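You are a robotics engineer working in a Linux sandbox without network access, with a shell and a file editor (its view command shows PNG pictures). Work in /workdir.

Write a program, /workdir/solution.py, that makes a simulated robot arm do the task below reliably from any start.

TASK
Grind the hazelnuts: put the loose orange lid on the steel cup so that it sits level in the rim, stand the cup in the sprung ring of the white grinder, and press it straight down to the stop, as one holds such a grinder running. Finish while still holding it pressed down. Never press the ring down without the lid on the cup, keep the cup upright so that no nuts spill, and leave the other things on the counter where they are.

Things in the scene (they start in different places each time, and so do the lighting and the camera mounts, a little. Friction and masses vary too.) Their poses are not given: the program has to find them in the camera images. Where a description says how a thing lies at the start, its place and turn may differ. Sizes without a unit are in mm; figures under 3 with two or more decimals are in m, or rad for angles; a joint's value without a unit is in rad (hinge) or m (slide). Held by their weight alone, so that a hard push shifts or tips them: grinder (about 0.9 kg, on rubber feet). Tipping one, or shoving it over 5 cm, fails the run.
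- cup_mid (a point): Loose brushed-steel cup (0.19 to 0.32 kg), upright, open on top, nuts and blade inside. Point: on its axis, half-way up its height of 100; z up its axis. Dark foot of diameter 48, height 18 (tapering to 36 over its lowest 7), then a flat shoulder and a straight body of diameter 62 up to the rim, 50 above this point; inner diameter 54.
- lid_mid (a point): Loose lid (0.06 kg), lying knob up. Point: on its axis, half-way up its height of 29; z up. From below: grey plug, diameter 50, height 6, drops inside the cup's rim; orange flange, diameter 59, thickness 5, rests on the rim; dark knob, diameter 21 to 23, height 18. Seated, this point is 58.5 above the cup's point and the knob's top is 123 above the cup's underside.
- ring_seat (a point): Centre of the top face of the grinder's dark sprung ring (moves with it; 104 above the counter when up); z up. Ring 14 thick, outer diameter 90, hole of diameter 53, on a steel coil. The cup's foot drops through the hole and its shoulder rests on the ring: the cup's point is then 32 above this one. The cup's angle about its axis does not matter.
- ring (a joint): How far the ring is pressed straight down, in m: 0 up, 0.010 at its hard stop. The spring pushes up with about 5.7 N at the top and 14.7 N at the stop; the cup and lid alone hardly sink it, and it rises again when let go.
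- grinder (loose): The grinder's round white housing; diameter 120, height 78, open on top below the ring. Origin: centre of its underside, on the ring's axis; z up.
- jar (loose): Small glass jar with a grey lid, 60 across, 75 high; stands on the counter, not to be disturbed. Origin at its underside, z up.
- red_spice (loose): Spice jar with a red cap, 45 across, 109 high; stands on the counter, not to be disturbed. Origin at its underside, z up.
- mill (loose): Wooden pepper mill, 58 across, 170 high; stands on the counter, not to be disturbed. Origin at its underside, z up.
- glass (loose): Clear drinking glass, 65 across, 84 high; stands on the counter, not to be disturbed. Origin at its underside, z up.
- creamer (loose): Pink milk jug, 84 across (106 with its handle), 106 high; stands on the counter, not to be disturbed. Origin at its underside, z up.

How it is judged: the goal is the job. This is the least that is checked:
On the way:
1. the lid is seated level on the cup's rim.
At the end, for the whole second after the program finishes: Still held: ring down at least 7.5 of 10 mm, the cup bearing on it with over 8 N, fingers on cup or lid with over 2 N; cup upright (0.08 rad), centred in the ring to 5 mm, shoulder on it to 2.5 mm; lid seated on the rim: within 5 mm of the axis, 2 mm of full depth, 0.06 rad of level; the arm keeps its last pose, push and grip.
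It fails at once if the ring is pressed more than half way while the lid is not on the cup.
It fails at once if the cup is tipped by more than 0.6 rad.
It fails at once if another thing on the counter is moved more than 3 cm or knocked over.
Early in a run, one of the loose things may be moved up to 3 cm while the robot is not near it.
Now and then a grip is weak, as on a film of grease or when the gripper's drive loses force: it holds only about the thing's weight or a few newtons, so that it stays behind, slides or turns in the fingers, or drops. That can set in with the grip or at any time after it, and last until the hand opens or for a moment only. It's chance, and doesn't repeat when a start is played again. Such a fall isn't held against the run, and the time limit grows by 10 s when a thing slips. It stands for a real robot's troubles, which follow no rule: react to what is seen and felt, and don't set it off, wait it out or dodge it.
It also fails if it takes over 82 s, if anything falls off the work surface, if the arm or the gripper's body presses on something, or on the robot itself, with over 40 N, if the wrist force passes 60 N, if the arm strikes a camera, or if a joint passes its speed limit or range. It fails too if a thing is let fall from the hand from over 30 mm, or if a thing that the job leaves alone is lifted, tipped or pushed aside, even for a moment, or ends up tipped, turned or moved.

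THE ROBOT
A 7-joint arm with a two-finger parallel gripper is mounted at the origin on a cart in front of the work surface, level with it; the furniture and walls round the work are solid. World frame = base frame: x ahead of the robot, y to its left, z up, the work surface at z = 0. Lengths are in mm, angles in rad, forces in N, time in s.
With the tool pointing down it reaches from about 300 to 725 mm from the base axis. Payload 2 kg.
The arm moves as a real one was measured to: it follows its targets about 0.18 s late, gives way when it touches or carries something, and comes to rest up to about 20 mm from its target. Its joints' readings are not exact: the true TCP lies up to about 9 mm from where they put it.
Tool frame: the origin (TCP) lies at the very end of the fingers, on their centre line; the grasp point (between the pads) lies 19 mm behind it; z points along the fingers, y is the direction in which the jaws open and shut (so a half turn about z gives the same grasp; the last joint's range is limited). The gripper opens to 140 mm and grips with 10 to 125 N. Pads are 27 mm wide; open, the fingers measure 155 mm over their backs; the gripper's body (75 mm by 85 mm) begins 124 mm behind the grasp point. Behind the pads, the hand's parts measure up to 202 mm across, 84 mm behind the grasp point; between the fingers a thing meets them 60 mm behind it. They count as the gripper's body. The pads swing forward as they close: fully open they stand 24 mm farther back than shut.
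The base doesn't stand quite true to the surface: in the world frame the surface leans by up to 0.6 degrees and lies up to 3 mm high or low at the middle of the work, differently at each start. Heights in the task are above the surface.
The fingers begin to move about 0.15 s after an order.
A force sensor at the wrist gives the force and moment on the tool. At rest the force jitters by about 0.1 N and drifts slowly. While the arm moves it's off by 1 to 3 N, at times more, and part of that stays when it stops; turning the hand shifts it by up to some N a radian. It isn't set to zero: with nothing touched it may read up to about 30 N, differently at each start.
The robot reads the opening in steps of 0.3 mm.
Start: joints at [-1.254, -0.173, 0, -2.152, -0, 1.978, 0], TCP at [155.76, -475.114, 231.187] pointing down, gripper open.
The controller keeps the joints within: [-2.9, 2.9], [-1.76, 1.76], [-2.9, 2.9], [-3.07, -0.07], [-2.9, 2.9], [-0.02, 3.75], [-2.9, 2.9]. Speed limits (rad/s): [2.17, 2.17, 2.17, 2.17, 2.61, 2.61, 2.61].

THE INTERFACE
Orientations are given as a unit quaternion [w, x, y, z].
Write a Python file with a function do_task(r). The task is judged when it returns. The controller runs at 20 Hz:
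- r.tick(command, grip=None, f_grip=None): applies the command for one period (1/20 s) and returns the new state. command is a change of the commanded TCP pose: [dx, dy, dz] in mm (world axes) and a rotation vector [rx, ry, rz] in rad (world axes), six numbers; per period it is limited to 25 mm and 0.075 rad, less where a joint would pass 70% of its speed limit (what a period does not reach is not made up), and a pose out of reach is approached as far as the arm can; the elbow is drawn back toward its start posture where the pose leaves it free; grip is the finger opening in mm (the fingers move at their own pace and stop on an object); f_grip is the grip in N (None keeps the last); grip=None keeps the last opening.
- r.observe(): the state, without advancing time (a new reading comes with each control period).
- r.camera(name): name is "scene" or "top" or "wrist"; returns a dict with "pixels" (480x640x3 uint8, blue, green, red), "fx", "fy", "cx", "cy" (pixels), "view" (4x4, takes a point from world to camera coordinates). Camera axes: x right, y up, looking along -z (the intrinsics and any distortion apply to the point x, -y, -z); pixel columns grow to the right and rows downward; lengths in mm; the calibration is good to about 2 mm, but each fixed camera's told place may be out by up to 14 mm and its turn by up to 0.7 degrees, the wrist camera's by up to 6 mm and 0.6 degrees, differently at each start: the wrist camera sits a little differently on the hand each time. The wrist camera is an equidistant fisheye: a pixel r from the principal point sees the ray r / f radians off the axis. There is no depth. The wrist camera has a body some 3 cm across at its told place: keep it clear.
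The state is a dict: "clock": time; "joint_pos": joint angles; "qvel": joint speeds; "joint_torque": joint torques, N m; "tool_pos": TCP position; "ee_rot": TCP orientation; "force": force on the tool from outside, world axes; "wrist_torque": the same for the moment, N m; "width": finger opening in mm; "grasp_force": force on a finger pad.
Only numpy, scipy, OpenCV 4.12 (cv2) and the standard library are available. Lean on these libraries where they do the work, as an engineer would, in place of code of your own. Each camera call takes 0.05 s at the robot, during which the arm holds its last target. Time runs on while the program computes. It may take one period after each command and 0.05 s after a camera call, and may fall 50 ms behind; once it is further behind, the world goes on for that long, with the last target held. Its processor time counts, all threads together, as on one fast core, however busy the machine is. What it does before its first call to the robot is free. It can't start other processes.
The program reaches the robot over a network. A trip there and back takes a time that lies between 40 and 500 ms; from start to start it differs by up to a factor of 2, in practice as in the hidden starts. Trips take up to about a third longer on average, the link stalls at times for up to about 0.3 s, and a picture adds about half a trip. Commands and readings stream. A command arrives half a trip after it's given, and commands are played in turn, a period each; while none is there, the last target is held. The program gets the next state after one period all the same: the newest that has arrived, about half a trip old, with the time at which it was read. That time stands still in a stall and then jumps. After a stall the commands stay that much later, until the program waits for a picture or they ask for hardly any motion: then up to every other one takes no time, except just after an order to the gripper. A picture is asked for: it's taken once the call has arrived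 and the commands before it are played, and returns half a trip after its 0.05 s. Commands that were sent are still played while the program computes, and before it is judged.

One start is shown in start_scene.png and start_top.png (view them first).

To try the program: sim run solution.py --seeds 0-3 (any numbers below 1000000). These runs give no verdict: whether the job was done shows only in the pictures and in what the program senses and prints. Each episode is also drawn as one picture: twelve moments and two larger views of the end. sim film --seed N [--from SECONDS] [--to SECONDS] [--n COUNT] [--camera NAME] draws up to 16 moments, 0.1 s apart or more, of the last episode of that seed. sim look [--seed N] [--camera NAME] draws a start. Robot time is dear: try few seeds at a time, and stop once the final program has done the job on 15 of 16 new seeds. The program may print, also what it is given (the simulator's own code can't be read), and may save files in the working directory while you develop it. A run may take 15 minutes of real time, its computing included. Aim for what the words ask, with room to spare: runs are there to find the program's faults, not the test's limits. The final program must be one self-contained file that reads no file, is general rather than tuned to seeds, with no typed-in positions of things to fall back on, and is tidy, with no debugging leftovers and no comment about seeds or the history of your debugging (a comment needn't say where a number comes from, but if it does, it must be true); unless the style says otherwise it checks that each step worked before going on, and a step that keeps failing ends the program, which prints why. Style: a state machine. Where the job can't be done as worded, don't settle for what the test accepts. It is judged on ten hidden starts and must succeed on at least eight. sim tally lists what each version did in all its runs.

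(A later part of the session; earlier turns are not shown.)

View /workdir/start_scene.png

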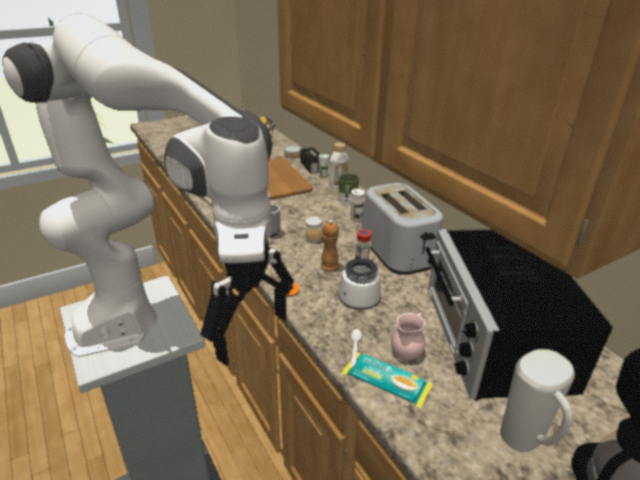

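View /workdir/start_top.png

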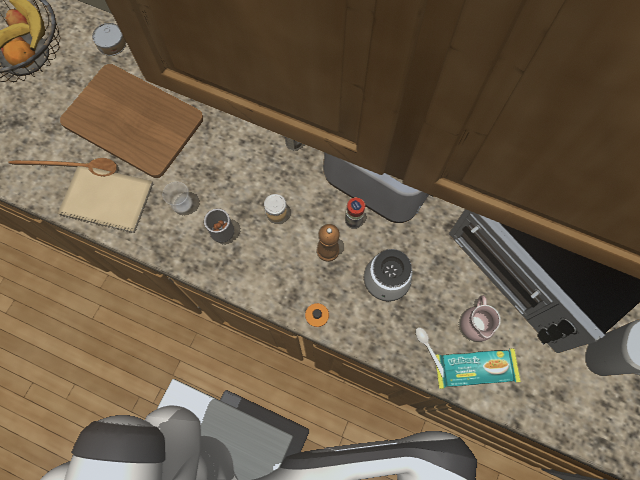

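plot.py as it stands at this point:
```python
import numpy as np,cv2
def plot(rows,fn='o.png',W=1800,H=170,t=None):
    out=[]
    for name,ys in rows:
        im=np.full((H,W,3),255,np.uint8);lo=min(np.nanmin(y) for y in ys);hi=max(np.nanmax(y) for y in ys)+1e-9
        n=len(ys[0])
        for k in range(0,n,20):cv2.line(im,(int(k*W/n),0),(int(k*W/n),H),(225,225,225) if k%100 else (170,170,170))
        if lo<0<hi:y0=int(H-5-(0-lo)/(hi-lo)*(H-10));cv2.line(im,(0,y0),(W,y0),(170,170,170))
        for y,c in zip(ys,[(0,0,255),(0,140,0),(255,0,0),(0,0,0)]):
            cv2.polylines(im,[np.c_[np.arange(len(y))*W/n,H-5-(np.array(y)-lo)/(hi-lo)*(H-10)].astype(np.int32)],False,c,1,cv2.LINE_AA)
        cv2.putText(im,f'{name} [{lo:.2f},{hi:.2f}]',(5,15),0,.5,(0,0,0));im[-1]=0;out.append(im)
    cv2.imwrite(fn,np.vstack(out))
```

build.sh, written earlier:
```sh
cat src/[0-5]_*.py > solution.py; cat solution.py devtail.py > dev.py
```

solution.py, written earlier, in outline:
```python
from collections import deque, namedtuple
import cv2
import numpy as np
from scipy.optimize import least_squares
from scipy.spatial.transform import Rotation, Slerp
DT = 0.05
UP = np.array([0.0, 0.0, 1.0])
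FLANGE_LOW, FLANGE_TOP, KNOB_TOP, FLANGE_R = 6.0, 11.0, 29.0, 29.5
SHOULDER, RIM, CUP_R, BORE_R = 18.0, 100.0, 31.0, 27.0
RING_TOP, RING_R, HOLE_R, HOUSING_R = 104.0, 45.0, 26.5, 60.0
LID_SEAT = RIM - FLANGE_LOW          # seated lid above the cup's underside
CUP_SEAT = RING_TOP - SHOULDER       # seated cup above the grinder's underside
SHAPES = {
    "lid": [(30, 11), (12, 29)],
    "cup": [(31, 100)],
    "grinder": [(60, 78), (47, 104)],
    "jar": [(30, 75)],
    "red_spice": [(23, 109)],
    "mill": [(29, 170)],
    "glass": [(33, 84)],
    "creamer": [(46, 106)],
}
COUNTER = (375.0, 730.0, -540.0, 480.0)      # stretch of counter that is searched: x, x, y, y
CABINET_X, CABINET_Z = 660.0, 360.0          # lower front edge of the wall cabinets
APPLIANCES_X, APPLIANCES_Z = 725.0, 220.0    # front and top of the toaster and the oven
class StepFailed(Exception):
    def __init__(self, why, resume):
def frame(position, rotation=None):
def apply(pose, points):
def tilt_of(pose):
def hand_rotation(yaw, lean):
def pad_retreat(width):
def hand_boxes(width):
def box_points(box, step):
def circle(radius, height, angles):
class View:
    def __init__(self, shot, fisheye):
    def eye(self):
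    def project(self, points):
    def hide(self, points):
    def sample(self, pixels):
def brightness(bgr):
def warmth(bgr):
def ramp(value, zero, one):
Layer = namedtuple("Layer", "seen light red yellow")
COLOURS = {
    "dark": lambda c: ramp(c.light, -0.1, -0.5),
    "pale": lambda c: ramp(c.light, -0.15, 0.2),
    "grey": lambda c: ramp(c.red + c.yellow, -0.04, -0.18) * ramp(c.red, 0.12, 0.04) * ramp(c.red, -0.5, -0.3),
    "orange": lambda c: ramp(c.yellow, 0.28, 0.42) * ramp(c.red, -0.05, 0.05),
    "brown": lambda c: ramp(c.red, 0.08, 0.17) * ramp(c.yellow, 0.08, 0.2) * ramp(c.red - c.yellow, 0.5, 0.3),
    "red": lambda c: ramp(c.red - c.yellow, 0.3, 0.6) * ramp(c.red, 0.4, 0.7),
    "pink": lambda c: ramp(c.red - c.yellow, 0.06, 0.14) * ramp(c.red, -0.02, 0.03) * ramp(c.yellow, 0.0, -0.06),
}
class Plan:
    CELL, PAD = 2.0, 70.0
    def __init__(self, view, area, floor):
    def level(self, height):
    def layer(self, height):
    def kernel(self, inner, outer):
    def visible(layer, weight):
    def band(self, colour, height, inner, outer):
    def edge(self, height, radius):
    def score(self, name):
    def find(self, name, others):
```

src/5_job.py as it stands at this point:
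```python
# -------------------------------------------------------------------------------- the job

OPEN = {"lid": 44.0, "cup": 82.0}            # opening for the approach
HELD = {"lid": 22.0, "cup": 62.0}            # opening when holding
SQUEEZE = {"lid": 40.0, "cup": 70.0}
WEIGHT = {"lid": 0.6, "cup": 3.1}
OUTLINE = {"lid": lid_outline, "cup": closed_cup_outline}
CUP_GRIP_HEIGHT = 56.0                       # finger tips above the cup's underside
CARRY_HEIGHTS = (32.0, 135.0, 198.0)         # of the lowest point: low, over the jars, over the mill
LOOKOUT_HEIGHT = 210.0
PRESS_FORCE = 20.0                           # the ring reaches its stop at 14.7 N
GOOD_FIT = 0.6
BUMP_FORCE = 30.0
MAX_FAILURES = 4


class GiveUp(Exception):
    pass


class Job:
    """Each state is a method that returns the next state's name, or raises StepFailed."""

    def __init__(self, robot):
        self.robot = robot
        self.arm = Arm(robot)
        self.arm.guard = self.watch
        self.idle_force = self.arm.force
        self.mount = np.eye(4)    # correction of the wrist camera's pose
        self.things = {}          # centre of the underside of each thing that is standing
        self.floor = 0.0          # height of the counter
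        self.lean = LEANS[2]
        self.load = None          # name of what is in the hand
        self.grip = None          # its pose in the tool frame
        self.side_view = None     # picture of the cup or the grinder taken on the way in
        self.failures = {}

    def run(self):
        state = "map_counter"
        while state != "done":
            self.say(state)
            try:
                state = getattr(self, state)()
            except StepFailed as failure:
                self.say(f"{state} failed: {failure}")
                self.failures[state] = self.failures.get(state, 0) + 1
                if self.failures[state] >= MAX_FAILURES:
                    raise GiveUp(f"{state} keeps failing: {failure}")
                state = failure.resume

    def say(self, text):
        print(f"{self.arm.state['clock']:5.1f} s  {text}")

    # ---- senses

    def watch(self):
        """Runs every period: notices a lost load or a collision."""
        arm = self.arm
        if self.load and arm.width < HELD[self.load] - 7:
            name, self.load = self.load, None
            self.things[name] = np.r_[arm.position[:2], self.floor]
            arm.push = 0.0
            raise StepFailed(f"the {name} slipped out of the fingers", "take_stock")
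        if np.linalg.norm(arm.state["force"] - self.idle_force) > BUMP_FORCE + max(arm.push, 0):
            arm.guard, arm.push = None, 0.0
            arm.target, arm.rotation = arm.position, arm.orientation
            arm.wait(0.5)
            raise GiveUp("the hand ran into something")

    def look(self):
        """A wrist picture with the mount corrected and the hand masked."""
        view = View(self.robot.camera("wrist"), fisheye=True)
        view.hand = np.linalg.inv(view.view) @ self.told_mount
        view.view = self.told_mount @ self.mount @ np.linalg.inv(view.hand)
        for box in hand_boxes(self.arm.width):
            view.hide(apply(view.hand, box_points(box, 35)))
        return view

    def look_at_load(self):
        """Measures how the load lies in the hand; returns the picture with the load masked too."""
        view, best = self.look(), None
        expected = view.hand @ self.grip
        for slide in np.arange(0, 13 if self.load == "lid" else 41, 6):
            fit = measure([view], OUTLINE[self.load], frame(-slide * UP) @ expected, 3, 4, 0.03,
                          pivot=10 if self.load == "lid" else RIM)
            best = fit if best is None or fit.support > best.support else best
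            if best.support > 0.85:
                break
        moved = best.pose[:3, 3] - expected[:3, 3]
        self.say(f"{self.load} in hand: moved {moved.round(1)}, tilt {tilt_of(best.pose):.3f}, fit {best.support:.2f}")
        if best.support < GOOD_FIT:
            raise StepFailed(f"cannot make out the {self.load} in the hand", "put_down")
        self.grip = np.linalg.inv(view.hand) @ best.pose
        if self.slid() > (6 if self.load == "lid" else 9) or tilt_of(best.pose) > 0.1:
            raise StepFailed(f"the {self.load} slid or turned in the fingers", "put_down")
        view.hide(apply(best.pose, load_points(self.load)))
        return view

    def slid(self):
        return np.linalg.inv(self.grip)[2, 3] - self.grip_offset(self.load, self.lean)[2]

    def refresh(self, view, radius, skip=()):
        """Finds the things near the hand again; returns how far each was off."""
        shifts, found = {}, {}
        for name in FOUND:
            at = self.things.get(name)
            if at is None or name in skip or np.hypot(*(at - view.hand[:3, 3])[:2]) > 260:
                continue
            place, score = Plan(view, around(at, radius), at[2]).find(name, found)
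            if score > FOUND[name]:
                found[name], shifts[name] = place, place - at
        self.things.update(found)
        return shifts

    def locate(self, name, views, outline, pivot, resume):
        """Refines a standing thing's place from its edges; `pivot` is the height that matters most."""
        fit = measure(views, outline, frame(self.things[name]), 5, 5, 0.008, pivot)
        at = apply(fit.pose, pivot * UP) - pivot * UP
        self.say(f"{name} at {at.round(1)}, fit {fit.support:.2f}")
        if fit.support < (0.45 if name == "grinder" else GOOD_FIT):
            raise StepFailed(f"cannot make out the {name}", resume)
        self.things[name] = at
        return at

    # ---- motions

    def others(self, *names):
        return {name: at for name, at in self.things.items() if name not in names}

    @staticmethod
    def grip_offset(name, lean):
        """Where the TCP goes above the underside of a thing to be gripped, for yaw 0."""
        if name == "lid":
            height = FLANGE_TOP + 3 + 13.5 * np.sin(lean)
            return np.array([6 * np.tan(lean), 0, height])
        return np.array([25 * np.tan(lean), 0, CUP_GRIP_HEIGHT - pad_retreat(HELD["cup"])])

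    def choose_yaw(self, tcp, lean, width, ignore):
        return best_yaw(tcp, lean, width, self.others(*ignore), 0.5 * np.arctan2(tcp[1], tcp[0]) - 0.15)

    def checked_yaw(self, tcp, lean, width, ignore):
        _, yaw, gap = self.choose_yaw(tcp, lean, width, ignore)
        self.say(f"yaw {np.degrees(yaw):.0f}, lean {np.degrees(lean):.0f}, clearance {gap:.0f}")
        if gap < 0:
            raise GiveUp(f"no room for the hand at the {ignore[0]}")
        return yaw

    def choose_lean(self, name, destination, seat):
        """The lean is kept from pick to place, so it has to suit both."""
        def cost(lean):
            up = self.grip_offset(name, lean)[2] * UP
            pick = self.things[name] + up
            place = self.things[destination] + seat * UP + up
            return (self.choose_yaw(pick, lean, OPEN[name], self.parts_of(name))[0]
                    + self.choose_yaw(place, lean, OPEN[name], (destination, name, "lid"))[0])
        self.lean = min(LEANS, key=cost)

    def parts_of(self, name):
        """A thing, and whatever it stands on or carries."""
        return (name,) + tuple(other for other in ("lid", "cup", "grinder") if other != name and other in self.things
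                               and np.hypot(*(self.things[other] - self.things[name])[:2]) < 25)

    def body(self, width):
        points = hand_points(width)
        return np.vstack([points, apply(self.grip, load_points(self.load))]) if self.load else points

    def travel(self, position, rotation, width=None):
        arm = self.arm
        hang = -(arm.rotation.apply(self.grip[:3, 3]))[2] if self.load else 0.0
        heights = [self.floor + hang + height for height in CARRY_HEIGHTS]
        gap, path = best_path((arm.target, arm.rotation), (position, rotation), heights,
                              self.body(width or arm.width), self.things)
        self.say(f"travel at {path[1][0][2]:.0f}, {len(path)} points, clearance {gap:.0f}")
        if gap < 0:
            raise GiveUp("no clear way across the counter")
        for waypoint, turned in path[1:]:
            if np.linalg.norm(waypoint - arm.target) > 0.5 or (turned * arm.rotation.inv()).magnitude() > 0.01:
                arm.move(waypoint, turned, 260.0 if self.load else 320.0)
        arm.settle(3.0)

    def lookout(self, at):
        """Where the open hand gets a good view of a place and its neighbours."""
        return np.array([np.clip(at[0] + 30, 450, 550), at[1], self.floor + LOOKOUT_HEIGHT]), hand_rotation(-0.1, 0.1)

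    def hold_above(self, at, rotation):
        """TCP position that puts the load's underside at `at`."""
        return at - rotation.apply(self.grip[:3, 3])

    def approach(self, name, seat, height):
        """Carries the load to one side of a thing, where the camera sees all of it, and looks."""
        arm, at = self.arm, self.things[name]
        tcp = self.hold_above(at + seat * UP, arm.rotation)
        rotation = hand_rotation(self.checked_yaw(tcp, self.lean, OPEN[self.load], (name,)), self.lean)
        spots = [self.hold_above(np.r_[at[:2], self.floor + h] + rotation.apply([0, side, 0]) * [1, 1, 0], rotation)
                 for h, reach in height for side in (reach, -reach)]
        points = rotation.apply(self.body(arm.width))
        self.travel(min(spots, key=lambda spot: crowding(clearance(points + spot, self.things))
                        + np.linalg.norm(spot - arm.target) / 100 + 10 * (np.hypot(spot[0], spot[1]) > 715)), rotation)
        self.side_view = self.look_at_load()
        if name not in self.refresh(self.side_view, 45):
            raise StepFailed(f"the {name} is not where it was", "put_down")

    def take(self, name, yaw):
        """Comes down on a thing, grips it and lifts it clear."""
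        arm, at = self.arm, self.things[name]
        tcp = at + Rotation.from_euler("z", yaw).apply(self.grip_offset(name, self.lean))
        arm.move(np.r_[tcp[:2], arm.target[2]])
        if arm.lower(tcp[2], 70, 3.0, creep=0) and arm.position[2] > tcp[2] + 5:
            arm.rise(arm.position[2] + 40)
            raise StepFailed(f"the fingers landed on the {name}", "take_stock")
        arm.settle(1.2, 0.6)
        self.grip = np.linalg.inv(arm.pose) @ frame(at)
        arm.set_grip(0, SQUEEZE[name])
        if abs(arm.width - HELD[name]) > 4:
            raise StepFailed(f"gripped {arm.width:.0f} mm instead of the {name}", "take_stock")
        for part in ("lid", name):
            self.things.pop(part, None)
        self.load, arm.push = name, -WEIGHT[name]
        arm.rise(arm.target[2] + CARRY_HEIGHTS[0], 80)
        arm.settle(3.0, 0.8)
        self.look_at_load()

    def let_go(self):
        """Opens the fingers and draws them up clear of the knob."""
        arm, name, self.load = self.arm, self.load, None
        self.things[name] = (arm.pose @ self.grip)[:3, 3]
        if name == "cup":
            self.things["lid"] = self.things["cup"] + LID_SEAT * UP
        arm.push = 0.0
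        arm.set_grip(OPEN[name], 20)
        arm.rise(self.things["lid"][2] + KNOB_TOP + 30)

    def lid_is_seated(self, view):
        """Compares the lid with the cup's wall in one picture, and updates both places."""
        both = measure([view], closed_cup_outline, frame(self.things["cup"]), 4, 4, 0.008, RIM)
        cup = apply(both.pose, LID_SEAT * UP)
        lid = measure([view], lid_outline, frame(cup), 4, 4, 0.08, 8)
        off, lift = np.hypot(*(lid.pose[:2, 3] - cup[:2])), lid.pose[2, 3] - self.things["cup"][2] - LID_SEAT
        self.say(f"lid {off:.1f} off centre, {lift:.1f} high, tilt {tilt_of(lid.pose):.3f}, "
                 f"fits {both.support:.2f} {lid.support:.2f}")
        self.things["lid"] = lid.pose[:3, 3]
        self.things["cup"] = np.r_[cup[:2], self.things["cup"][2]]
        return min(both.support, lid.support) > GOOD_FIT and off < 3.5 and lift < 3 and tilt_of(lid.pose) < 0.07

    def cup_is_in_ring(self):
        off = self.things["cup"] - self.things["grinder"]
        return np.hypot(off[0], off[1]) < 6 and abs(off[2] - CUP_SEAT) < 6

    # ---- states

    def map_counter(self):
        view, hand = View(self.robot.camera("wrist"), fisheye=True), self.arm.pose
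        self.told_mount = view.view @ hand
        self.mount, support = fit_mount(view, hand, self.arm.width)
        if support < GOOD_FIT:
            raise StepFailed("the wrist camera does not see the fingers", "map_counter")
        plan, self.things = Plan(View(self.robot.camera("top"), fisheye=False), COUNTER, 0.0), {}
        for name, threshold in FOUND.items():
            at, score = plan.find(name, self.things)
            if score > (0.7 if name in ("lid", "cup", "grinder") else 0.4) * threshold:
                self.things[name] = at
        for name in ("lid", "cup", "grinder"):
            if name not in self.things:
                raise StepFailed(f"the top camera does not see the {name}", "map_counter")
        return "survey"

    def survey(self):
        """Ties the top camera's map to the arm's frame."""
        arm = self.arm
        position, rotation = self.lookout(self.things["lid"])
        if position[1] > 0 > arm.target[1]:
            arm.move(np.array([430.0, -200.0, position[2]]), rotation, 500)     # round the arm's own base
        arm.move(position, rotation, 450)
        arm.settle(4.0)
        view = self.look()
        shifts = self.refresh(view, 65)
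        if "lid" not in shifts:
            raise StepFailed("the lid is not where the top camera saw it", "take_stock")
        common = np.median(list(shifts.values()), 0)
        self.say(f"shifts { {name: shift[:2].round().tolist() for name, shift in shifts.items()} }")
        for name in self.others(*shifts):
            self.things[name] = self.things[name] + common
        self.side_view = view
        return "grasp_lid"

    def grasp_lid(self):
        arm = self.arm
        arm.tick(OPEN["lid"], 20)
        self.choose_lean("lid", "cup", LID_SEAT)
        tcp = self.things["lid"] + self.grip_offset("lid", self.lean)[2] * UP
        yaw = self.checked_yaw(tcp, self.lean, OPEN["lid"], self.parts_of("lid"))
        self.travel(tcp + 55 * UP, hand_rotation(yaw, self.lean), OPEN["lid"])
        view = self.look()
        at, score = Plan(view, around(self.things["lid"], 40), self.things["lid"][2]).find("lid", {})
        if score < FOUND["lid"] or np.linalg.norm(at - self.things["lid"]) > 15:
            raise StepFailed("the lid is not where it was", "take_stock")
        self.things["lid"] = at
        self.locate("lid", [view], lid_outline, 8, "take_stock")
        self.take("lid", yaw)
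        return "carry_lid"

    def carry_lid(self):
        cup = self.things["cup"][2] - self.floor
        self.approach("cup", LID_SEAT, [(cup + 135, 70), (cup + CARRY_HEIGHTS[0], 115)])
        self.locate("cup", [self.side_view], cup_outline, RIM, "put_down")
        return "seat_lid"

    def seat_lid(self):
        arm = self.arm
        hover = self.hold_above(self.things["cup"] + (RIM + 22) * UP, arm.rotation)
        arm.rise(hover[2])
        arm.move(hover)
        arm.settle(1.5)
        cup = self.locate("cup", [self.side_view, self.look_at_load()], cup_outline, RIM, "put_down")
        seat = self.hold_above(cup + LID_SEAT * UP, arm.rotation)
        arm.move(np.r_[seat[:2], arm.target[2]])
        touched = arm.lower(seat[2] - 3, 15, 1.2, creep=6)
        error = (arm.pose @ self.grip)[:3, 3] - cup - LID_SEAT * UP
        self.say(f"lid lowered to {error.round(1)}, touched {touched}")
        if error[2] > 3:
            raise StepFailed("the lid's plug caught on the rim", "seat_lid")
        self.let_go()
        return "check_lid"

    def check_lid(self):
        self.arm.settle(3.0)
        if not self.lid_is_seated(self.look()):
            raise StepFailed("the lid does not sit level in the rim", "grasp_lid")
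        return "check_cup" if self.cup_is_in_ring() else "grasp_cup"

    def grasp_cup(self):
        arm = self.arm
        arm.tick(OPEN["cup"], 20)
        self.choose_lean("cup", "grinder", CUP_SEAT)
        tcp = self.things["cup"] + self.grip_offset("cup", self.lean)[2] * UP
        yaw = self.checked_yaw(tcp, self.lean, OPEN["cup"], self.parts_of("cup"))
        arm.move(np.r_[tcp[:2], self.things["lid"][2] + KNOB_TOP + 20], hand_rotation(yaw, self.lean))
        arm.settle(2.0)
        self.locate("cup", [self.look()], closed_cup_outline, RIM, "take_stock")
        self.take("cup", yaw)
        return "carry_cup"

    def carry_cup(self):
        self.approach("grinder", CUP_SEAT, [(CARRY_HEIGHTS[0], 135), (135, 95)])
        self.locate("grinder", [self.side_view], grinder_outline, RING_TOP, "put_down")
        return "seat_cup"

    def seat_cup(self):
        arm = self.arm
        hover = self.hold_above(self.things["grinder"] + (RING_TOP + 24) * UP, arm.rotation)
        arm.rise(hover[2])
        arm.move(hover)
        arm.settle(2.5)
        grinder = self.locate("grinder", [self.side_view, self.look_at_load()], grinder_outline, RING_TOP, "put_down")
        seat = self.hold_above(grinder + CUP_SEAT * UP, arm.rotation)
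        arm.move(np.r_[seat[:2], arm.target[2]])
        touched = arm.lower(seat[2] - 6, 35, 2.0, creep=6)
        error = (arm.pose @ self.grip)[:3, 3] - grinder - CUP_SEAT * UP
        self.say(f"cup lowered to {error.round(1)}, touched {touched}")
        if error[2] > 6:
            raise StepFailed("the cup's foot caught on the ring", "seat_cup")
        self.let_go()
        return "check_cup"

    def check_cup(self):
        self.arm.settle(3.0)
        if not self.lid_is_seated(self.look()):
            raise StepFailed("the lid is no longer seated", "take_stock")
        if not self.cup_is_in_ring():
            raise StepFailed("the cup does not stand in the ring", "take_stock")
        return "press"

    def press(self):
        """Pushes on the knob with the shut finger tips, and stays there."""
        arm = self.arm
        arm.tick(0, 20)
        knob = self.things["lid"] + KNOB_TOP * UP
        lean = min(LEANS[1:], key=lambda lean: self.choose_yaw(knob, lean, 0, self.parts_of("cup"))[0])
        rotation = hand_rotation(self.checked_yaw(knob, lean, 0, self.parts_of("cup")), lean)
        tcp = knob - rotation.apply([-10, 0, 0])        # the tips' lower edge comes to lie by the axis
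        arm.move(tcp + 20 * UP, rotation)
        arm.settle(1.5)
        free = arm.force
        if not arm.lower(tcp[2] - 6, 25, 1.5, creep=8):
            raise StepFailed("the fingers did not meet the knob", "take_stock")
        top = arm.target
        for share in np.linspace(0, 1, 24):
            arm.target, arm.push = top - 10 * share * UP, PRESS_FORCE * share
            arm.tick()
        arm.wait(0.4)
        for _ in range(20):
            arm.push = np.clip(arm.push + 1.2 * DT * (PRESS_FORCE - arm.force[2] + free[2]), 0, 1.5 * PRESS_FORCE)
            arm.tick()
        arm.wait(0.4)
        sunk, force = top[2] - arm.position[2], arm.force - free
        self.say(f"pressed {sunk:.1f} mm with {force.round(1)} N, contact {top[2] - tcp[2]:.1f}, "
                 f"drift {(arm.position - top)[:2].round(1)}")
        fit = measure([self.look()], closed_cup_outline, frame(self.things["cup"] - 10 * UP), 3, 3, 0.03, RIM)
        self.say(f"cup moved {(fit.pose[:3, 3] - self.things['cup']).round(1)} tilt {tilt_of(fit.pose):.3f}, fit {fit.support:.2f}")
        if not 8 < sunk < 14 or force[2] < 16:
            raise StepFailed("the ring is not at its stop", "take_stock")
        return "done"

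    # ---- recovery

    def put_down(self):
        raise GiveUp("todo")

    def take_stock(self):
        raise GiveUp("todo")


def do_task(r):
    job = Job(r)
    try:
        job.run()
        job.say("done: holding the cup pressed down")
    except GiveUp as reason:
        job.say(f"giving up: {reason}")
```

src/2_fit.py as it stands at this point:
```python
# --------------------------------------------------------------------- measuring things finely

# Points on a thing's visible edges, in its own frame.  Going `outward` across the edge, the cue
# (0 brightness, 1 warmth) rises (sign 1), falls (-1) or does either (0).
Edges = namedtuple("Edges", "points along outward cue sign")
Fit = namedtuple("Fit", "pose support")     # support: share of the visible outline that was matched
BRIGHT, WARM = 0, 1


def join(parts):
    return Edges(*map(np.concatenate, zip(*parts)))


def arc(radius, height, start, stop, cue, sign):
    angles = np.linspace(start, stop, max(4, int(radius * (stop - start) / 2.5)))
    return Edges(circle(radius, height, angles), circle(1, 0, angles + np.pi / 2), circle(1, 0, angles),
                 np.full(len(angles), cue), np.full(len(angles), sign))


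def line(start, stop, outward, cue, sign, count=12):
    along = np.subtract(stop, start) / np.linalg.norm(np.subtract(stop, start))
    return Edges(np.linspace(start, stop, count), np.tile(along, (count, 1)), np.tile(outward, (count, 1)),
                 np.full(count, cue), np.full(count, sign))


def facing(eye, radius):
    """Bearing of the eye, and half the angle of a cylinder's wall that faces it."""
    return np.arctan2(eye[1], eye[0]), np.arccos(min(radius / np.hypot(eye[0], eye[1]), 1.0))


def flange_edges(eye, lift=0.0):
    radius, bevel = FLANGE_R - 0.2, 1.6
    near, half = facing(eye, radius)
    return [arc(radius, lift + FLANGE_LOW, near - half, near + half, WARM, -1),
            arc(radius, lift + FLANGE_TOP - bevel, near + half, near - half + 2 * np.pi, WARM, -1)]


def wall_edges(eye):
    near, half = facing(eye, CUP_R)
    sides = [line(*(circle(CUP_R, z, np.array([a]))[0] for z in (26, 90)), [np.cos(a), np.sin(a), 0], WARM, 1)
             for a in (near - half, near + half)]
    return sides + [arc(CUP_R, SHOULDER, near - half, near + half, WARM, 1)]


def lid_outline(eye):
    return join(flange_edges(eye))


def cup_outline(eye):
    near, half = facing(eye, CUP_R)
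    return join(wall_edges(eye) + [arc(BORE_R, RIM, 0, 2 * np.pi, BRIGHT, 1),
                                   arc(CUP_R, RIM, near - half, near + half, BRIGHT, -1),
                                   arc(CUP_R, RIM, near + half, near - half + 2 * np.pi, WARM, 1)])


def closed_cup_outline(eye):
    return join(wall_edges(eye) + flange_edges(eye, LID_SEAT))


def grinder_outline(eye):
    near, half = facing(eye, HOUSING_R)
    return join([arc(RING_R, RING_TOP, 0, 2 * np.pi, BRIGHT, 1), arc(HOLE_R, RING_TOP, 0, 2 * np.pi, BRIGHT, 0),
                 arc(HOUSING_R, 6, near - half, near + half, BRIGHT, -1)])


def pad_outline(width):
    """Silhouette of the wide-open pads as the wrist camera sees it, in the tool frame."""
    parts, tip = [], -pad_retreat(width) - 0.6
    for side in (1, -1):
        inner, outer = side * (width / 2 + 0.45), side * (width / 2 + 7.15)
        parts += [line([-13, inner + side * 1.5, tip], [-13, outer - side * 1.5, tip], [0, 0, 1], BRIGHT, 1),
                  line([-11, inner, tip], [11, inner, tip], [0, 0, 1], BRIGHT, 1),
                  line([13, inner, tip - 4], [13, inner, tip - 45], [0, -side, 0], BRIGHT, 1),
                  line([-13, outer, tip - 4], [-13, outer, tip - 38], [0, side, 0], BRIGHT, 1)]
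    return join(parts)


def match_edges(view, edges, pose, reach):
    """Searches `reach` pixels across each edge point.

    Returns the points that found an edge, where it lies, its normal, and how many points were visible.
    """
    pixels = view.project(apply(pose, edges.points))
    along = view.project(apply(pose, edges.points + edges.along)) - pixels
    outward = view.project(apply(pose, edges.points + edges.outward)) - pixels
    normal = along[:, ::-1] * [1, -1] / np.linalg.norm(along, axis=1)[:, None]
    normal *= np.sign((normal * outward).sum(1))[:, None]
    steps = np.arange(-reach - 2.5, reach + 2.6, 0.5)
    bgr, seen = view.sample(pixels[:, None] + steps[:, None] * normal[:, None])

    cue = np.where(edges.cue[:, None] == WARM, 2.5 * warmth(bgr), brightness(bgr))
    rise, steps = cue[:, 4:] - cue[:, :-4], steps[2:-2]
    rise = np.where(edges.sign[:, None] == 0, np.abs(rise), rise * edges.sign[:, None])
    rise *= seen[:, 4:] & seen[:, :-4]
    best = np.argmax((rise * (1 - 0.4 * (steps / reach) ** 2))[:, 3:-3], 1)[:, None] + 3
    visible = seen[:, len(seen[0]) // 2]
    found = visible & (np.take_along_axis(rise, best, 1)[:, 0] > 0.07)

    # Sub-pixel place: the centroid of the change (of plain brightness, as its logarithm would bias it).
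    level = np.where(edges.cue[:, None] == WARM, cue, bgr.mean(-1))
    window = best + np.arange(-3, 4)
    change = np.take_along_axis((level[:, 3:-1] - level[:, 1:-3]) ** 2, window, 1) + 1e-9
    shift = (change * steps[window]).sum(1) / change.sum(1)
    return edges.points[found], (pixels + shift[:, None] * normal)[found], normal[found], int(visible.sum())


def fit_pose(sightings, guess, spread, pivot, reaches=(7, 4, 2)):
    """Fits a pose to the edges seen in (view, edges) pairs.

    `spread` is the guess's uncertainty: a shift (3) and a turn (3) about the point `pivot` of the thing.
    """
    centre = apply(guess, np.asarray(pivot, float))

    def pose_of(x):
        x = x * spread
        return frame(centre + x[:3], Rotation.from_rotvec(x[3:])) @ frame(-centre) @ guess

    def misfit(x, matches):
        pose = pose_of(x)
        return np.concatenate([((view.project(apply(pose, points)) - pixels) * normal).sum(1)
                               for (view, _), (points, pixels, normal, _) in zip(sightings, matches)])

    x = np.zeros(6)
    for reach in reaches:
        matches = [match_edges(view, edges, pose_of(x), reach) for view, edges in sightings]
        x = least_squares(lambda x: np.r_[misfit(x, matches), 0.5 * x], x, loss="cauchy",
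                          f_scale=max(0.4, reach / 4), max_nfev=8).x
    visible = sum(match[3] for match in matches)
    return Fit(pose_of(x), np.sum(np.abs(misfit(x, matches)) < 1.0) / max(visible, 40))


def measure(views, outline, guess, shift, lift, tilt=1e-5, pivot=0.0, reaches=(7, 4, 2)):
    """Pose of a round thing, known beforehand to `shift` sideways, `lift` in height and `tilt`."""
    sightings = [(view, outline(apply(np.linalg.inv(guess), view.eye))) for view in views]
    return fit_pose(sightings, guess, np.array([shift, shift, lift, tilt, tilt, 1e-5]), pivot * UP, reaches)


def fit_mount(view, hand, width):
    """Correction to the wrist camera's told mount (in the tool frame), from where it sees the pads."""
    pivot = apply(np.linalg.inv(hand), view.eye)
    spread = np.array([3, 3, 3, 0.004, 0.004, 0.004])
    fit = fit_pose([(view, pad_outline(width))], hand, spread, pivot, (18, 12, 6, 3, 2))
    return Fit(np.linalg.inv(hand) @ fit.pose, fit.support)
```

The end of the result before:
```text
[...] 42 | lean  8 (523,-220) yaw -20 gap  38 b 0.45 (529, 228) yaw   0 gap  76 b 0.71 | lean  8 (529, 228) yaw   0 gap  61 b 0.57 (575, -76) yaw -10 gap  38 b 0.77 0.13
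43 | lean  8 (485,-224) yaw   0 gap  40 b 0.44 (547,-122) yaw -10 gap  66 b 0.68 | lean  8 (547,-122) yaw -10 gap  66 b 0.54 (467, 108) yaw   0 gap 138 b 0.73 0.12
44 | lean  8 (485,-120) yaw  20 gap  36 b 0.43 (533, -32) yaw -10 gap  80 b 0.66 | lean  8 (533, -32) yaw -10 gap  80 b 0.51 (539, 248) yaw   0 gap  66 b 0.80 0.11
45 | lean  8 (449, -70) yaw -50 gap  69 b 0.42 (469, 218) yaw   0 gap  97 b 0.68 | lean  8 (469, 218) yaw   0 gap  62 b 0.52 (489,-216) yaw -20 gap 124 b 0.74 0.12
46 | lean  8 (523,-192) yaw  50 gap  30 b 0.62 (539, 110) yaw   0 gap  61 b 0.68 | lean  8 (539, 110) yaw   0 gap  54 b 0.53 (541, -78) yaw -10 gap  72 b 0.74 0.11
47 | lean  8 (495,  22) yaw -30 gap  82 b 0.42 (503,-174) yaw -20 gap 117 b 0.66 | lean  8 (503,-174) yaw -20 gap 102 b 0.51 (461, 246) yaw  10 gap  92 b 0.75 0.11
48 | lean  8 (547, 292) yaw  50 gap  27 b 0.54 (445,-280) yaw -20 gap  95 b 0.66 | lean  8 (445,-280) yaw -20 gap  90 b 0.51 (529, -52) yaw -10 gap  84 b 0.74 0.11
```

```bash
cd /workdir; sim run dev.py --seeds 1
```

```text
seed 1: ran (11.77 s, 0.5 s of it while the program computed)
  peaks (forces smoothed over 0.04 s; joint_speed as a share of its limit): {'wrist_N': 3.77, 'joint_speed': 0.3}
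  printed:
      0.0 s  map_counter
      0.0 s  survey
      4.9 s  shifts {'lid': [9.0, -45.0], 'grinder': [21.0, -23.0]}
      4.9 s  grasp_lid
      5.3 s  yaw -20, lean 8, clearance 26
      5.3 s  travel at 71, 4 points, clearance 33
      7.5 s  lid at [594.3  33.5   0.8], fit 1.00
     10.3 s  grasp_lid failed: gripped 18 mm instead of the lid
     10.3 s  take_stock
     10.3 s  giving up: todo
    data/r230256.pkl
seed 1 drawn, picture: /workdir/pics/film_4_1.png
1 run
```

```bash
cd /workdir; cat > show.py <<'E'
import sys,pickle
from solution import *
from plot import plot
np.set_printoptions(precision=1,suppress=True,linewidth=200)
rec=pickle.load(open(sys.argv[1],'rb'));T=rec['ticks']
P=np.array([t[1] for t in T]);X=np.array([t[0]['tool_pos'] for t in T]);F=np.array([t[0]['force'] for t in T])
a,b=(int(sys.argv[2]),int(sys.argv[3])) if len(sys.argv)>2 else (0,len(T))
plot([('z',[P[a:b,2],X[a:b,2]]),('err',list(np.clip(X-P,-8,8)[a:b].T)),('trim',list(np.array([t[4][:3] for t in T])[a:b].T)),('F',list((F-F[max(a,100)])[a:b].T)),('width,gf',[[t[0]['width'] for t in T[a:b]],[t[0]['grasp_force'] for t in T[a:b]]]),('q5,q6',[[t[0]['joint_pos'][k] for t in T[a:b]] for k in(4,5)])],'o.png')
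print([(i,t.split()[0]) for i,t in rec['say']])
ims=[]
for n,c,s,th,load,grip,say in rec['pics'][2:]:
    if n!='wrist':continue
    v=View(c,True);H=frame(s['tool_pos'],Rotation.from_quat(s['ee_rot'],scalar_first=True));v.view=v.view@H@rec['mount']@np.linalg.inv(H);im=c['pixels'].copy()
    for k,at in th.items():
        r,h=SHAPES[k][-1 if k=='grinder' else 0]
        for p in v.project(at+circle(r,h,np.linspace(0,6.28,30))):cv2.circle(im,tuple(p.round().astype(int)),1,(0,255,0),-1)
    ims.append(cv2.putText(im,say[1][:40],(5,20),0,.6,(0,255,255),2))
while len(ims)%4:ims.append(0*ims[0])
cv2.imwrite('m1.png',np.vstack([np.hstack([i[:420,60:600] for i in ims[k:k+4]]) for k in range(0,len(ims),4)]))
E
python3 show.py data/r230256.pkl; python3 -c "
import pickle
for t in pickle.load(open('data/r230256.pkl','rb'))['ticks'][-45:]:print(t[0]['tool_pos'].round(1),t[1].round(1),t[0]['force'].round(1),round(t[0]['width'],1),round(t[0]['grasp_force'],1))"
```

View /workdir/m1.png

View /workdir/pics/film_4_1.png

```text
[(0, 'map_counter'), (0, 'survey'), (77, 'shifts'), (77, 'grasp_lid'), (78, 'yaw'), (78, 'travel'), (121, 'lid'), (171, 'grasp_lid'), (171, 'take_stock'), (171, 'giving')]
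[596.2  28.7  69.4] [595.   33.2  60.4] [ 2.2 -7.3 -3.6] 43.9 0.0
[596.2  28.8  69.4] [595.   33.2  56.9] [ 2.3 -7.3 -3.8] 43.9 0.0
[596.2  29.3  69.4] [595.   33.2  53.4] [ 2.5 -7.3 -3.8] 43.9 0.0
[596.1  30.   69.4] [595.   33.2  49.9] [ 2.1 -7.2 -3.7] 43.9 0.0
[595.9  31.   69.1] [595.   33.2  46.4] [ 1.9 -6.9 -3.2] 43.9 0.0
[595.8  32.   68.3] [595.   33.2  42.9] [ 2.1 -7.  -3.1] 43.9 0.0
[595.7  32.5  67.3] [595.   33.2  39.4] [ 1.8 -6.9 -2.7] 43.9 0.0
[595.5  33.   65. ] [595.   33.2  35.9] [ 2.3 -6.9 -2.6] 43.9 0.0
[595.2  33.4  61.5] [595.   33.2  32.6] [ 2.4 -6.8 -3.9] 43.9 0.0
[594.9  33.5  57.3] [595.   33.2  29.8] [ 1.8 -6.8 -3.5] 43.9 0.0
[594.7  33.4  53.4] [595.   33.2  27.4] [ 2.2 -6.5 -3.8] 43.9 0.0
[594.6  33.3  49.4] [595.   33.2  25.4] [ 1.9 -6.7 -3.6] 43.9 0.0
[594.5  33.1  45.4] [595.   33.2  23.7] [ 2.2 -6.9 -4.2] 43.9 0.0
[594.5  33.   42.7] [595.   33.2  22.2] [ 2.1 -7.1 -4.1] 43.9 0.0
[594.5  32.8  38.3] [595.   33.2  21. ] [ 2.3 -7.1 -4.1] 43.9 0.0
[594.5  32.7  34.7] [595.   33.2  19.9] [ 2.4 -7.6 -3.9] 43.9 0.0
[594.5  32.6  31.5] [595.   33.2  19. ] [ 2.1 -7.3 -3.9] 43.9 0.0
[594.5  32.6  28.2] [595.   33.2  18.3] [ 1.7 -6.9 -4.5] 43.9 0.0
[594.5  32.7  26.2] [595.   33.2  17.6] [ 1.8 -7.2 -4.2] 43.9 0.0
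[594.5  32.7  23.8] [595.   33.2  17.1] [ 2.4 -7.4 -4.2] 43.9 0.0
[594.6  32.8  22.2] [595.   33.2  16.6] [ 2.2 -7.2 -4. ] 43.9 0.0
[594.7  32.8  21.1] [595.   33.2  16.6] [ 1.9 -6.8 -3.8] 43.9 0.0
[594.9  32.9  19.9] [595.   33.2  16.6] [ 2.4 -7.  -3.7] 43.9 0.0
[594.9  32.9  19.2] [595.   33.2  16.6] [ 2.6 -6.9 -3.7] 43.9 0.0
[595.1  33.1  18.5] [595.   33.2  16.6] [ 2.4 -6.8 -3.8] 43.9 0.0
[595.2  33.2  18. ] [595.   33.2  16.6] [ 2.2 -7.  -3.6] 43.9 0.0
[595.2  33.3  17.5] [595.   33.2  16.6] [ 1.8 -7.1 -3.7] 43.9 0.0
[595.2  33.3  17.3] [595.   33.2  16.6] [ 2.  -6.8 -3.9] 43.9 0.0
[595.2  33.4  17. ] [595.   33.2  16.6] [ 2.2 -6.9 -3.7] 43.9 0.0
[595.3  33.4  16.9] [595.   33.2  16.6] [ 2.  -7.1 -3.8] 43.9 0.0
[595.3  33.4  16.9] [595.   33.2  16.6] [ 2.  -7.  -3.7] 43.9 0.0
[595.4  33.4  17. ] [595.   33.2  16.6] [ 2.2 -7.1 -3.5] 43.9 0.0
[595.5  33.5  17. ] [595.   33.2  16.6] [ 2.1 -6.9 -3.7] 43.9 0.0
[595.5  33.5  17. ] [595.   33.2  16.6] [ 2.4 -7.2 -3.7] 43.9 0.0
[595.5  33.4  17. ] [595.   33.2  16.6] [ 2.1 -6.9 -3.5] 43.9 0.0
[595.6  33.3  17. ] [595.   33.2  16.6] [ 2.1 -7.  -3.6] 43.9 0.0
[595.6  33.3  16.9] [595.   33.2  16.6] [ 2.2 -7.  -3.6] 43.9 0.0
[595.6  33.2  16.9] [595.   33.2  16.6] [ 2.  -6.9 -3.6] 43.9 0.0
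[595.6  33.1  16.8] [595.   33.2  16.6] [ 2.2 -6.8 -3.7] 41.5 0.0
[595.6  33.1  16.8] [595.   33.2  16.6] [ 2.2 -7.  -3.7] 30.1 0.0
[595.6  33.1  16.7] [595.   33.2  16.6] [ 0.1 -8.6  4.7] 19.9 12.4
[596.1  33.   17.6] [595.   33.2  16.6] [ 2.2 -6.9 -3.6] 17.8 40.0
[596.   33.   17.6] [595.   33.2  16.6] [ 2.4 -6.7 -3.9] 17.8 40.0
[595.7  32.8  17.3] [595.   33.2  16.6] [ 2.5 -7.  -4.2] 17.8 40.0
[595.3  32.7  17. ] [595.   33.2  16.6] [ 2.  -7.  -3.1] 17.8 40.2
```

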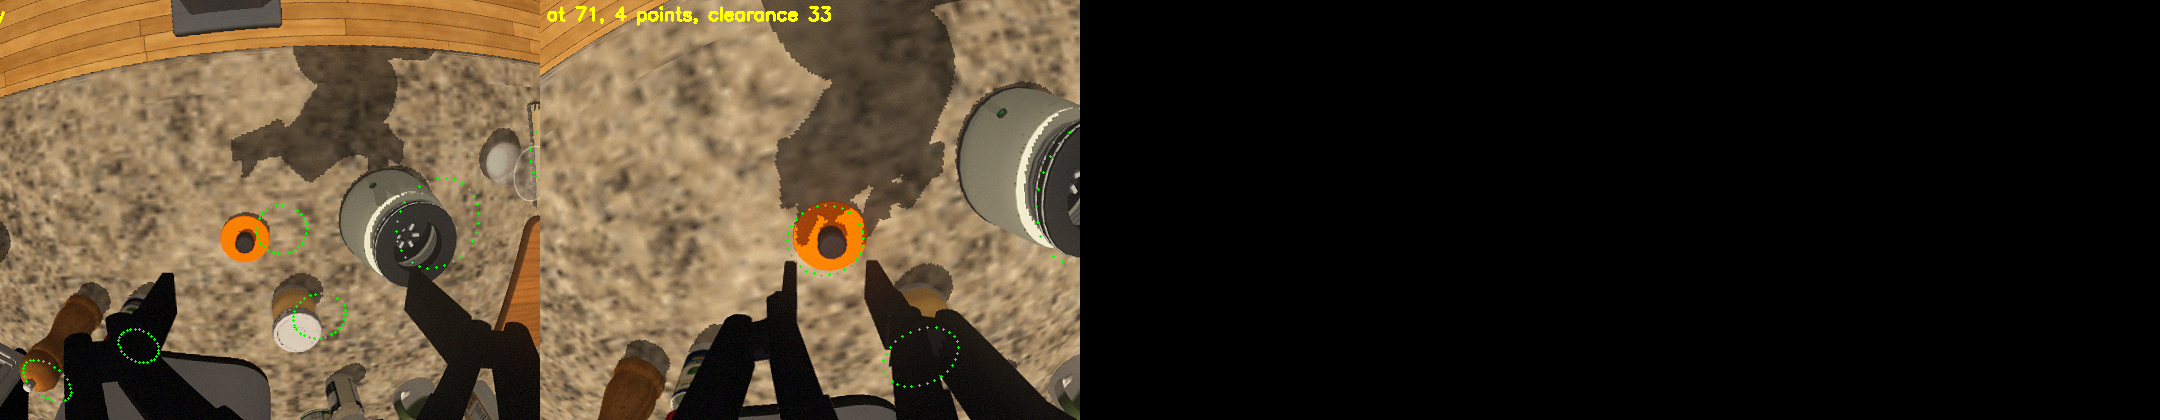

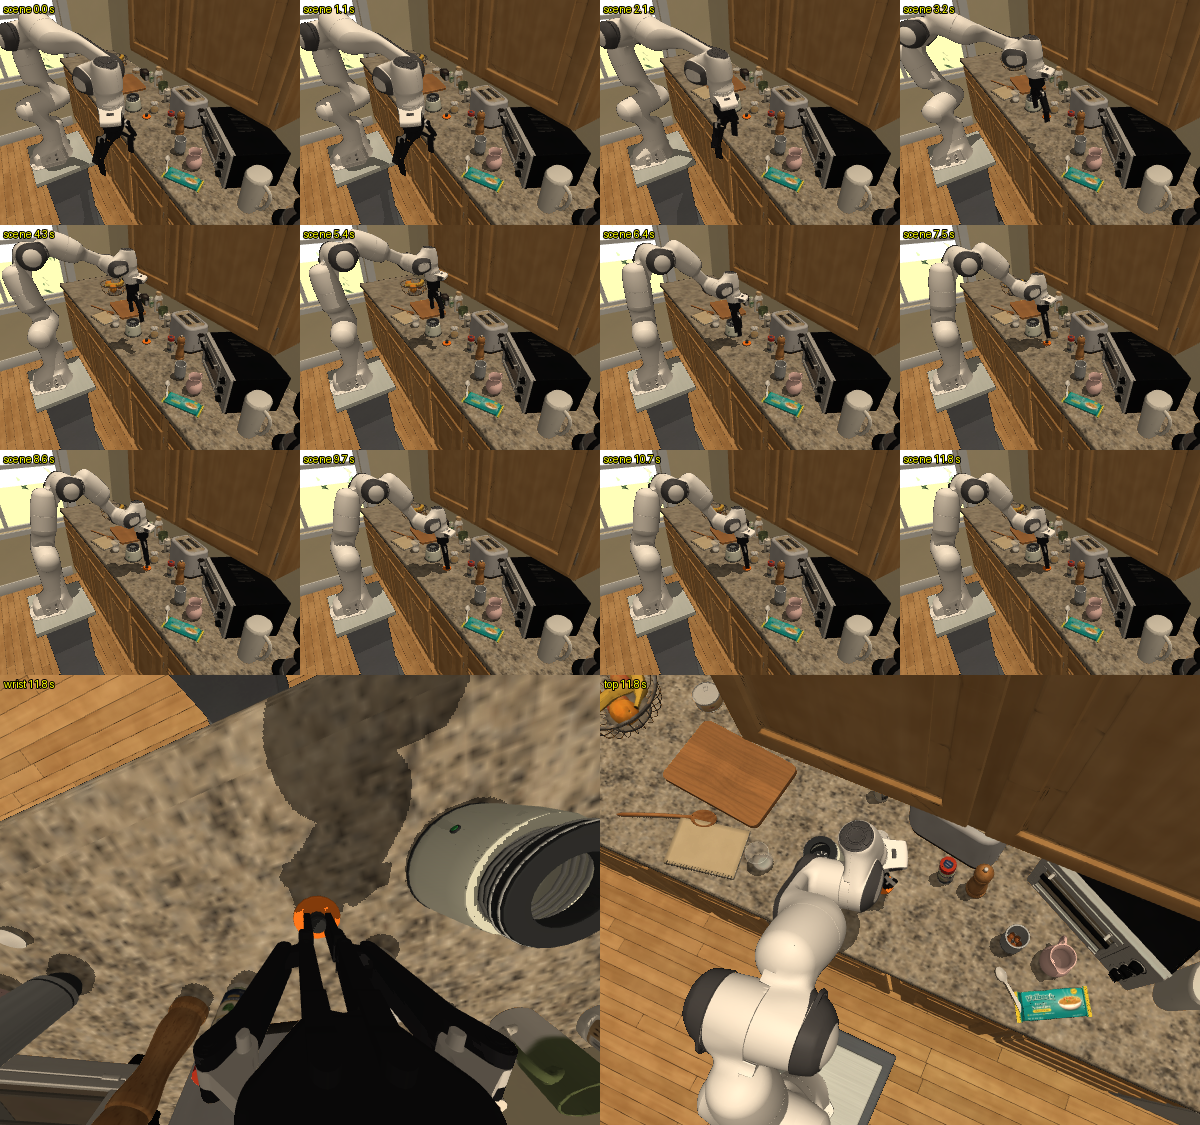

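```bash
cd /workdir; python3 - <<'E'
s=open('src/5_job.py').read()
def rep(a,b,n=1):
    global s
    assert s.count(a)>=1,a
    s=s.replace(a,b)
rep('HELD = {"lid": 22.0, "cup": 62.0}            # opening when holding','HELD = {"lid": 20.0, "cup": 61.0}            # opening as read when holding')
rep('abs(arm.width - HELD[name]) > 4','abs(arm.width - HELD[name]) > 6')
rep('arm.width < HELD[self.load] - 7','arm.width < HELD[self.load] - 9')
rep("FLANGE_TOP + 3 + 13.5","FLANGE_TOP + 4 + 13.5")
rep('''            name, self.load = self.load, None
            self.things[name] = np.r_[arm.position[:2], self.floor]
            arm.push = 0.0
            raise StepFailed(f"the {name} slipped out of the fingers", "take_stock")''','''            name = self.load
            self.unload(np.r_[arm.position[:2], self.floor])
            raise StepFailed(f"the {name} slipped out of the fingers", "take_stock")''')
rep('''        arm, name, self.load = self.arm, self.load, None
        self.things[name] = (arm.pose @ self.grip)[:3, 3]
        if name == "cup":
            self.things["lid"] = self.things["cup"] + LID_SEAT * UP
        arm.push = 0.0
        arm.set_grip(OPEN[name], 20)
        arm.rise(self.things["lid"][2] + KNOB_TOP + 30)
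''','''        arm, name = self.arm, self.load
        self.unload((arm.pose @ self.grip)[:3, 3])
        arm.set_grip(OPEN[name], 20)
        arm.rise(self.things["lid"][2] + KNOB_TOP + 30)

    def unload(self, at):
        self.things[self.load] = at
        if self.load == "cup":
            self.things["lid"] = at + LID_SEAT * UP
        self.load, self.arm.push = None, 0.0
''')
rep('''    def look_at_load(self):''','''    def look_at_load(self, may_slide=False):''')
rep('''        if self.slid() > (6 if self.load == "lid" else 9) or tilt_of(best.pose) > 0.1:''','''        slid = np.linalg.inv(self.grip)[2, 3] - self.grip_offset(self.load, self.lean)[2]
        if (slid > (5 if self.load == "lid" else 8) and not may_slide) or tilt_of(best.pose) > 0.2:''')
rep('''    def slid(self):
        return np.linalg.inv(self.grip)[2, 3] - self.grip_offset(self.load, self.lean)[2]

''','')
rep('''        hover = self.hold_above(self.things["cup"] + (RIM + 22) * UP, arm.rotation)
        arm.rise(hover[2])
        arm.move(hover)
        arm.settle(1.5)
        cup = self.locate("cup", [self.side_view, self.look_at_load()], cup_outline, RIM, "put_down")
''','''        cup = self.locate("cup", [self.side_view, self.hover("cup", RIM + 22)], cup_outline, RIM, "put_down")
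''')
rep('''        hover = self.hold_above(self.things["grinder"] + (RING_TOP + 24) * UP, arm.rotation)
        arm.rise(hover[2])
        arm.move(hover)
        arm.settle(2.5)
        grinder = self.locate("grinder", [self.side_view, self.look_at_load()], grinder_outline, RING_TOP, "put_down")
''','''        views = [self.side_view, self.hover("grinder", RING_TOP + 24)]
        grinder = self.locate("grinder", views, grinder_outline, RING_TOP, "put_down")
''')
rep('''    def take(self, name, yaw):''','''    def hover(self, name, height):
        """Holds the load upright, `height` above a thing's underside, and looks."""
        arm, rotation = self.arm, self.arm.rotation
        axis = rotation.apply(self.grip[:3, 2])
        if np.arccos(min(axis[2], 1.0)) > 0.04:
            rotation = Rotation.from_rotvec(np.cross(axis, UP)) * rotation
        position = self.hold_above(self.things[name] + height * UP, rotation)
        arm.rise(position[2])
        arm.move(position, rotation)
        arm.settle(1.5)
        return self.look_at_load(may_slide=True)

    def take(self, name, yaw):''')
rep('''        view = self.look()
        shifts = self.refresh(view, 65)
        if "lid" not in shifts:
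            raise StepFailed("the lid is not where the top camera saw it", "take_stock")
        common = np.median(list(shifts.values()), 0)
''','''        view = self.look()
        at, score = Plan(view, around(self.things["lid"], 70), 0.0).find("lid", {})
        if score < FOUND["lid"]:
            raise StepFailed("the lid is not where the top camera saw it", "take_stock")
        self.floor = np.clip(measure([view], lid_outline, frame(at), 5, 3).pose[2, 3], -12, 12)
        self.things = {name: np.r_[at[:2], self.floor] for name, at in self.things.items()}
        shifts = self.refresh(view, 70)
        common = np.median(list(shifts.values()), 0)
''')
rep('''        self.side_view = view
        return "grasp_lid"''','''        return "grasp_lid"''')
rep('''        both = measure([view], closed_cup_outline, frame(self.things["cup"]), 4, 4, 0.008, RIM)
        cup = apply(both.pose, LID_SEAT * UP)
''','''        both = measure([view], wall_outline, frame(self.things["cup"]), 4, 1, 0.004, RIM)
        cup = apply(both.pose, LID_SEAT * UP)
''')
a=s.index("    def put_down(self):");b=s.index("def do_task")
s=s[:a]+'''    def put_down(self):
        """Stands the load on a free patch of counter, so that it can be gripped afresh."""
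        arm = self.arm
        below = np.r_[(arm.pose @ self.grip)[:2, 3], self.floor]
        points = arm.rotation.apply(self.body(OPEN[self.load]))

        def room(spot):
            return clearance(points + self.hold_above(spot, arm.rotation), self.things)

        if room(below) < 8 or below[0] < COUNTER[0] + 25:
            spots = [np.array([x, y, self.floor]) for x in range(430, 561, 32) for y in range(-240, 321, 35)]
            below = min(spots, key=lambda spot: 3 * crowding(room(spot) - 10) + np.linalg.norm(spot - below) / 100)
            self.travel(self.hold_above(below + CARRY_HEIGHTS[0] * UP, arm.rotation), arm.rotation)
        arm.lower(self.hold_above(below, arm.rotation)[2] - 3, 70, 2.0, creep=0)
        self.let_go()
        return "take_stock"

    def take_stock(self):
        """Looks from above for where the lid and the cup are now, and picks the job up from there."""
        arm = self.arm
        arm.push = 0.0
        arm.set_grip(OPEN["cup" if arm.width > OPEN["lid"] + 3 else "lid"], 20)
        position, rotation = self.lookout(self.things["lid"])
        position[2] = max(position[2], self.things["lid"][2] + KNOB_TOP + 60)
        arm.rise(position[2], 260)
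        arm.tick(110)
        arm.move(position, rotation, 320)
        arm.settle(4.0)
        view = self.look()
        lid = self.search(view, "lid", lid_outline, (0, LID_SEAT, LID_SEAT + CUP_SEAT), 180)
        if lid is None:
            raise StepFailed("no lid lying knob up is to be seen", "take_stock")
        self.things["lid"] = lid
        self.refresh(view, 40, skip=("cup",) + self.parts_of("lid"))
        if lid[2] > self.floor + LID_SEAT / 2:
            wall = measure([view], wall_outline, frame(lid - LID_SEAT * UP), 8, 4, reaches=(12, 7, 4, 2))
            if wall.support > GOOD_FIT:
                self.things["cup"] = wall.pose[:3, 3]
                return "check_lid"
        cup = self.search(view, "cup", cup_outline, (0, CUP_SEAT), 150)
        self.things["cup"] = self.things["cup"] if cup is None else cup
        return "grasp_lid"


'''+s[b:]
rep('''    def locate(self,''','''    def search(self, view, name, outline, heights, radius):
        """Looks widely for a thing that may stand at any of `heights`; None if it is not there."""
        x0, x1, y0, y1 = around(self.things[name], radius)
        area, fits = (max(x0, COUNTER[0]), min(x1, COUNTER[1]), y0, y1), []
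        for height in heights:
            at, score = Plan(view, area, self.floor + height).find(name, {})
            if score > FOUND[name]:
                fit = measure([view], outline, frame(at), 5, 4)
                fits.append((fit.support - abs(fit.pose[2, 3] - at[2]) / 60, fit.pose[:3, 3]))
        support, at = max(fits, key=lambda fit: fit[0], default=(0, None))
        return at if support > GOOD_FIT else None

    def locate(self,''')
rep('''        self.arm.settle(3.0)
        if not self.lid_is_seated(self.look()):
            raise StepFailed("the lid does not''','''        self.arm.move(self.things["lid"] + (KNOB_TOP + 30) * UP)
        self.arm.settle(3.0)
        if not self.lid_is_seated(self.look()):
            raise StepFailed("the lid does not''')
open('src/5_job.py','w').write(s)
s=open('src/2_fit.py').read()
rep('''def lid_outline(eye):''','''def wall_outline(eye):
    return join(wall_edges(eye))


def lid_outline(eye):''')
open('src/2_fit.py','w').write(s)
E
sh build.sh; sim run dev.py --seeds 1
```

```text
seed 1: ran (48.57 s, 0.78 s of it while the program computed)
  peaks (forces smoothed over 0.04 s; joint_speed as a share of its limit): {'wrist_N': 19.85, 'joint_speed': 0.3}
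  printed:
      0.0 s  map_counter
      0.0 s  survey
      4.8 s  shifts {'lid': [10.0, -44.0], 'grinder': [22.0, -22.0], 'jar': [18.0, -26.0]}
      4.8 s  grasp_lid
      5.3 s  yaw -20, lean 8, clearance 25
      5.3 s  travel at 71, 4 points, clearance 32
      7.5 s  lid at [594.2  33.5   0.8], fit 1.00
     11.6 s  lid in hand: moved [-0.7  0.6  0. ], tilt 0.005, fit 1.00
     11.6 s  carry_lid
     11.6 s  yaw -20, lean 8, clearance 39
     11.6 s  travel at 152, 4 points, clearance 27
     15.8 s  lid in hand: moved [-0.3 -0.   0.9], tilt 0.010, fit 1.00
     15.8 s  cup at [ 574.5 -350.8    2.6], fit 0.96
     15.8 s  seat_lid
     17.8 s  lid in hand: moved [ 0.   0.  -0.1], tilt 0.013, fit 1.00
     17.8 s  cup at [ 574.2 -350.6    2.7], fit 0.91
     21.2 s  lid lowered to [ 0.3 -0.2  0.1], touched True
     21.9 s  check_lid
     22.7 s  lid 1.7 off centre, -1.5 high, tilt 0.038, fits 0.96 1.00
     22.7 s  grasp_cup
     23.1 s  yaw -30, lean 8, clearance 29
     24.3 s  cup at [ 575.  -351.7    1.4], fit 0.92
     29.0 s  cup in hand: moved [-0.5  0.7  0.6], tilt 0.005, fit 1.00
     29.0 s  carry_cup
     29.0 s  yaw -20, lean 8, clearance 28
     29.0 s  travel at 85, 4 points, clearance 34
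     32.6 s  cup in hand: moved [-0.6 -0.1 -2.7], tilt 0.011, fit 1.00
     32.6 s  grinder at [584.3 208.    1.1], fit 0.91
     32.6 s  seat_cup
     36.5 s  cup in hand: moved [-0.5 -0.2 -3.2], tilt 0.009, fit 0.70
     36.5 s  grinder at [583.6 207.2   2.3], fit 0.80
     39.3 s  cup lowered to [ 1.2  0.2 -0.5], touched True
     40.5 s  check_cup
     40.9 s  lid 1.4 off centre, -0.7 high, tilt 0.018, fits 0.64 1.00
     40.9 s  press
     41.3 s  yaw -10, lean 8, clearance 27
     46.8 s  pressed 11.2 mm with [ 0.5  0.4 19.9] N, contact 1.8, drift [-0.5  0.9]
     46.8 s  cup moved [ -2.5  -0.4 -10.8] tilt 0.010, fit 0.80
     46.8 s  done: holding the cup pressed down
    data/r230256.pkl
seed 1 drawn, picture: /workdir/pics/film_5_1.png
1 run
```

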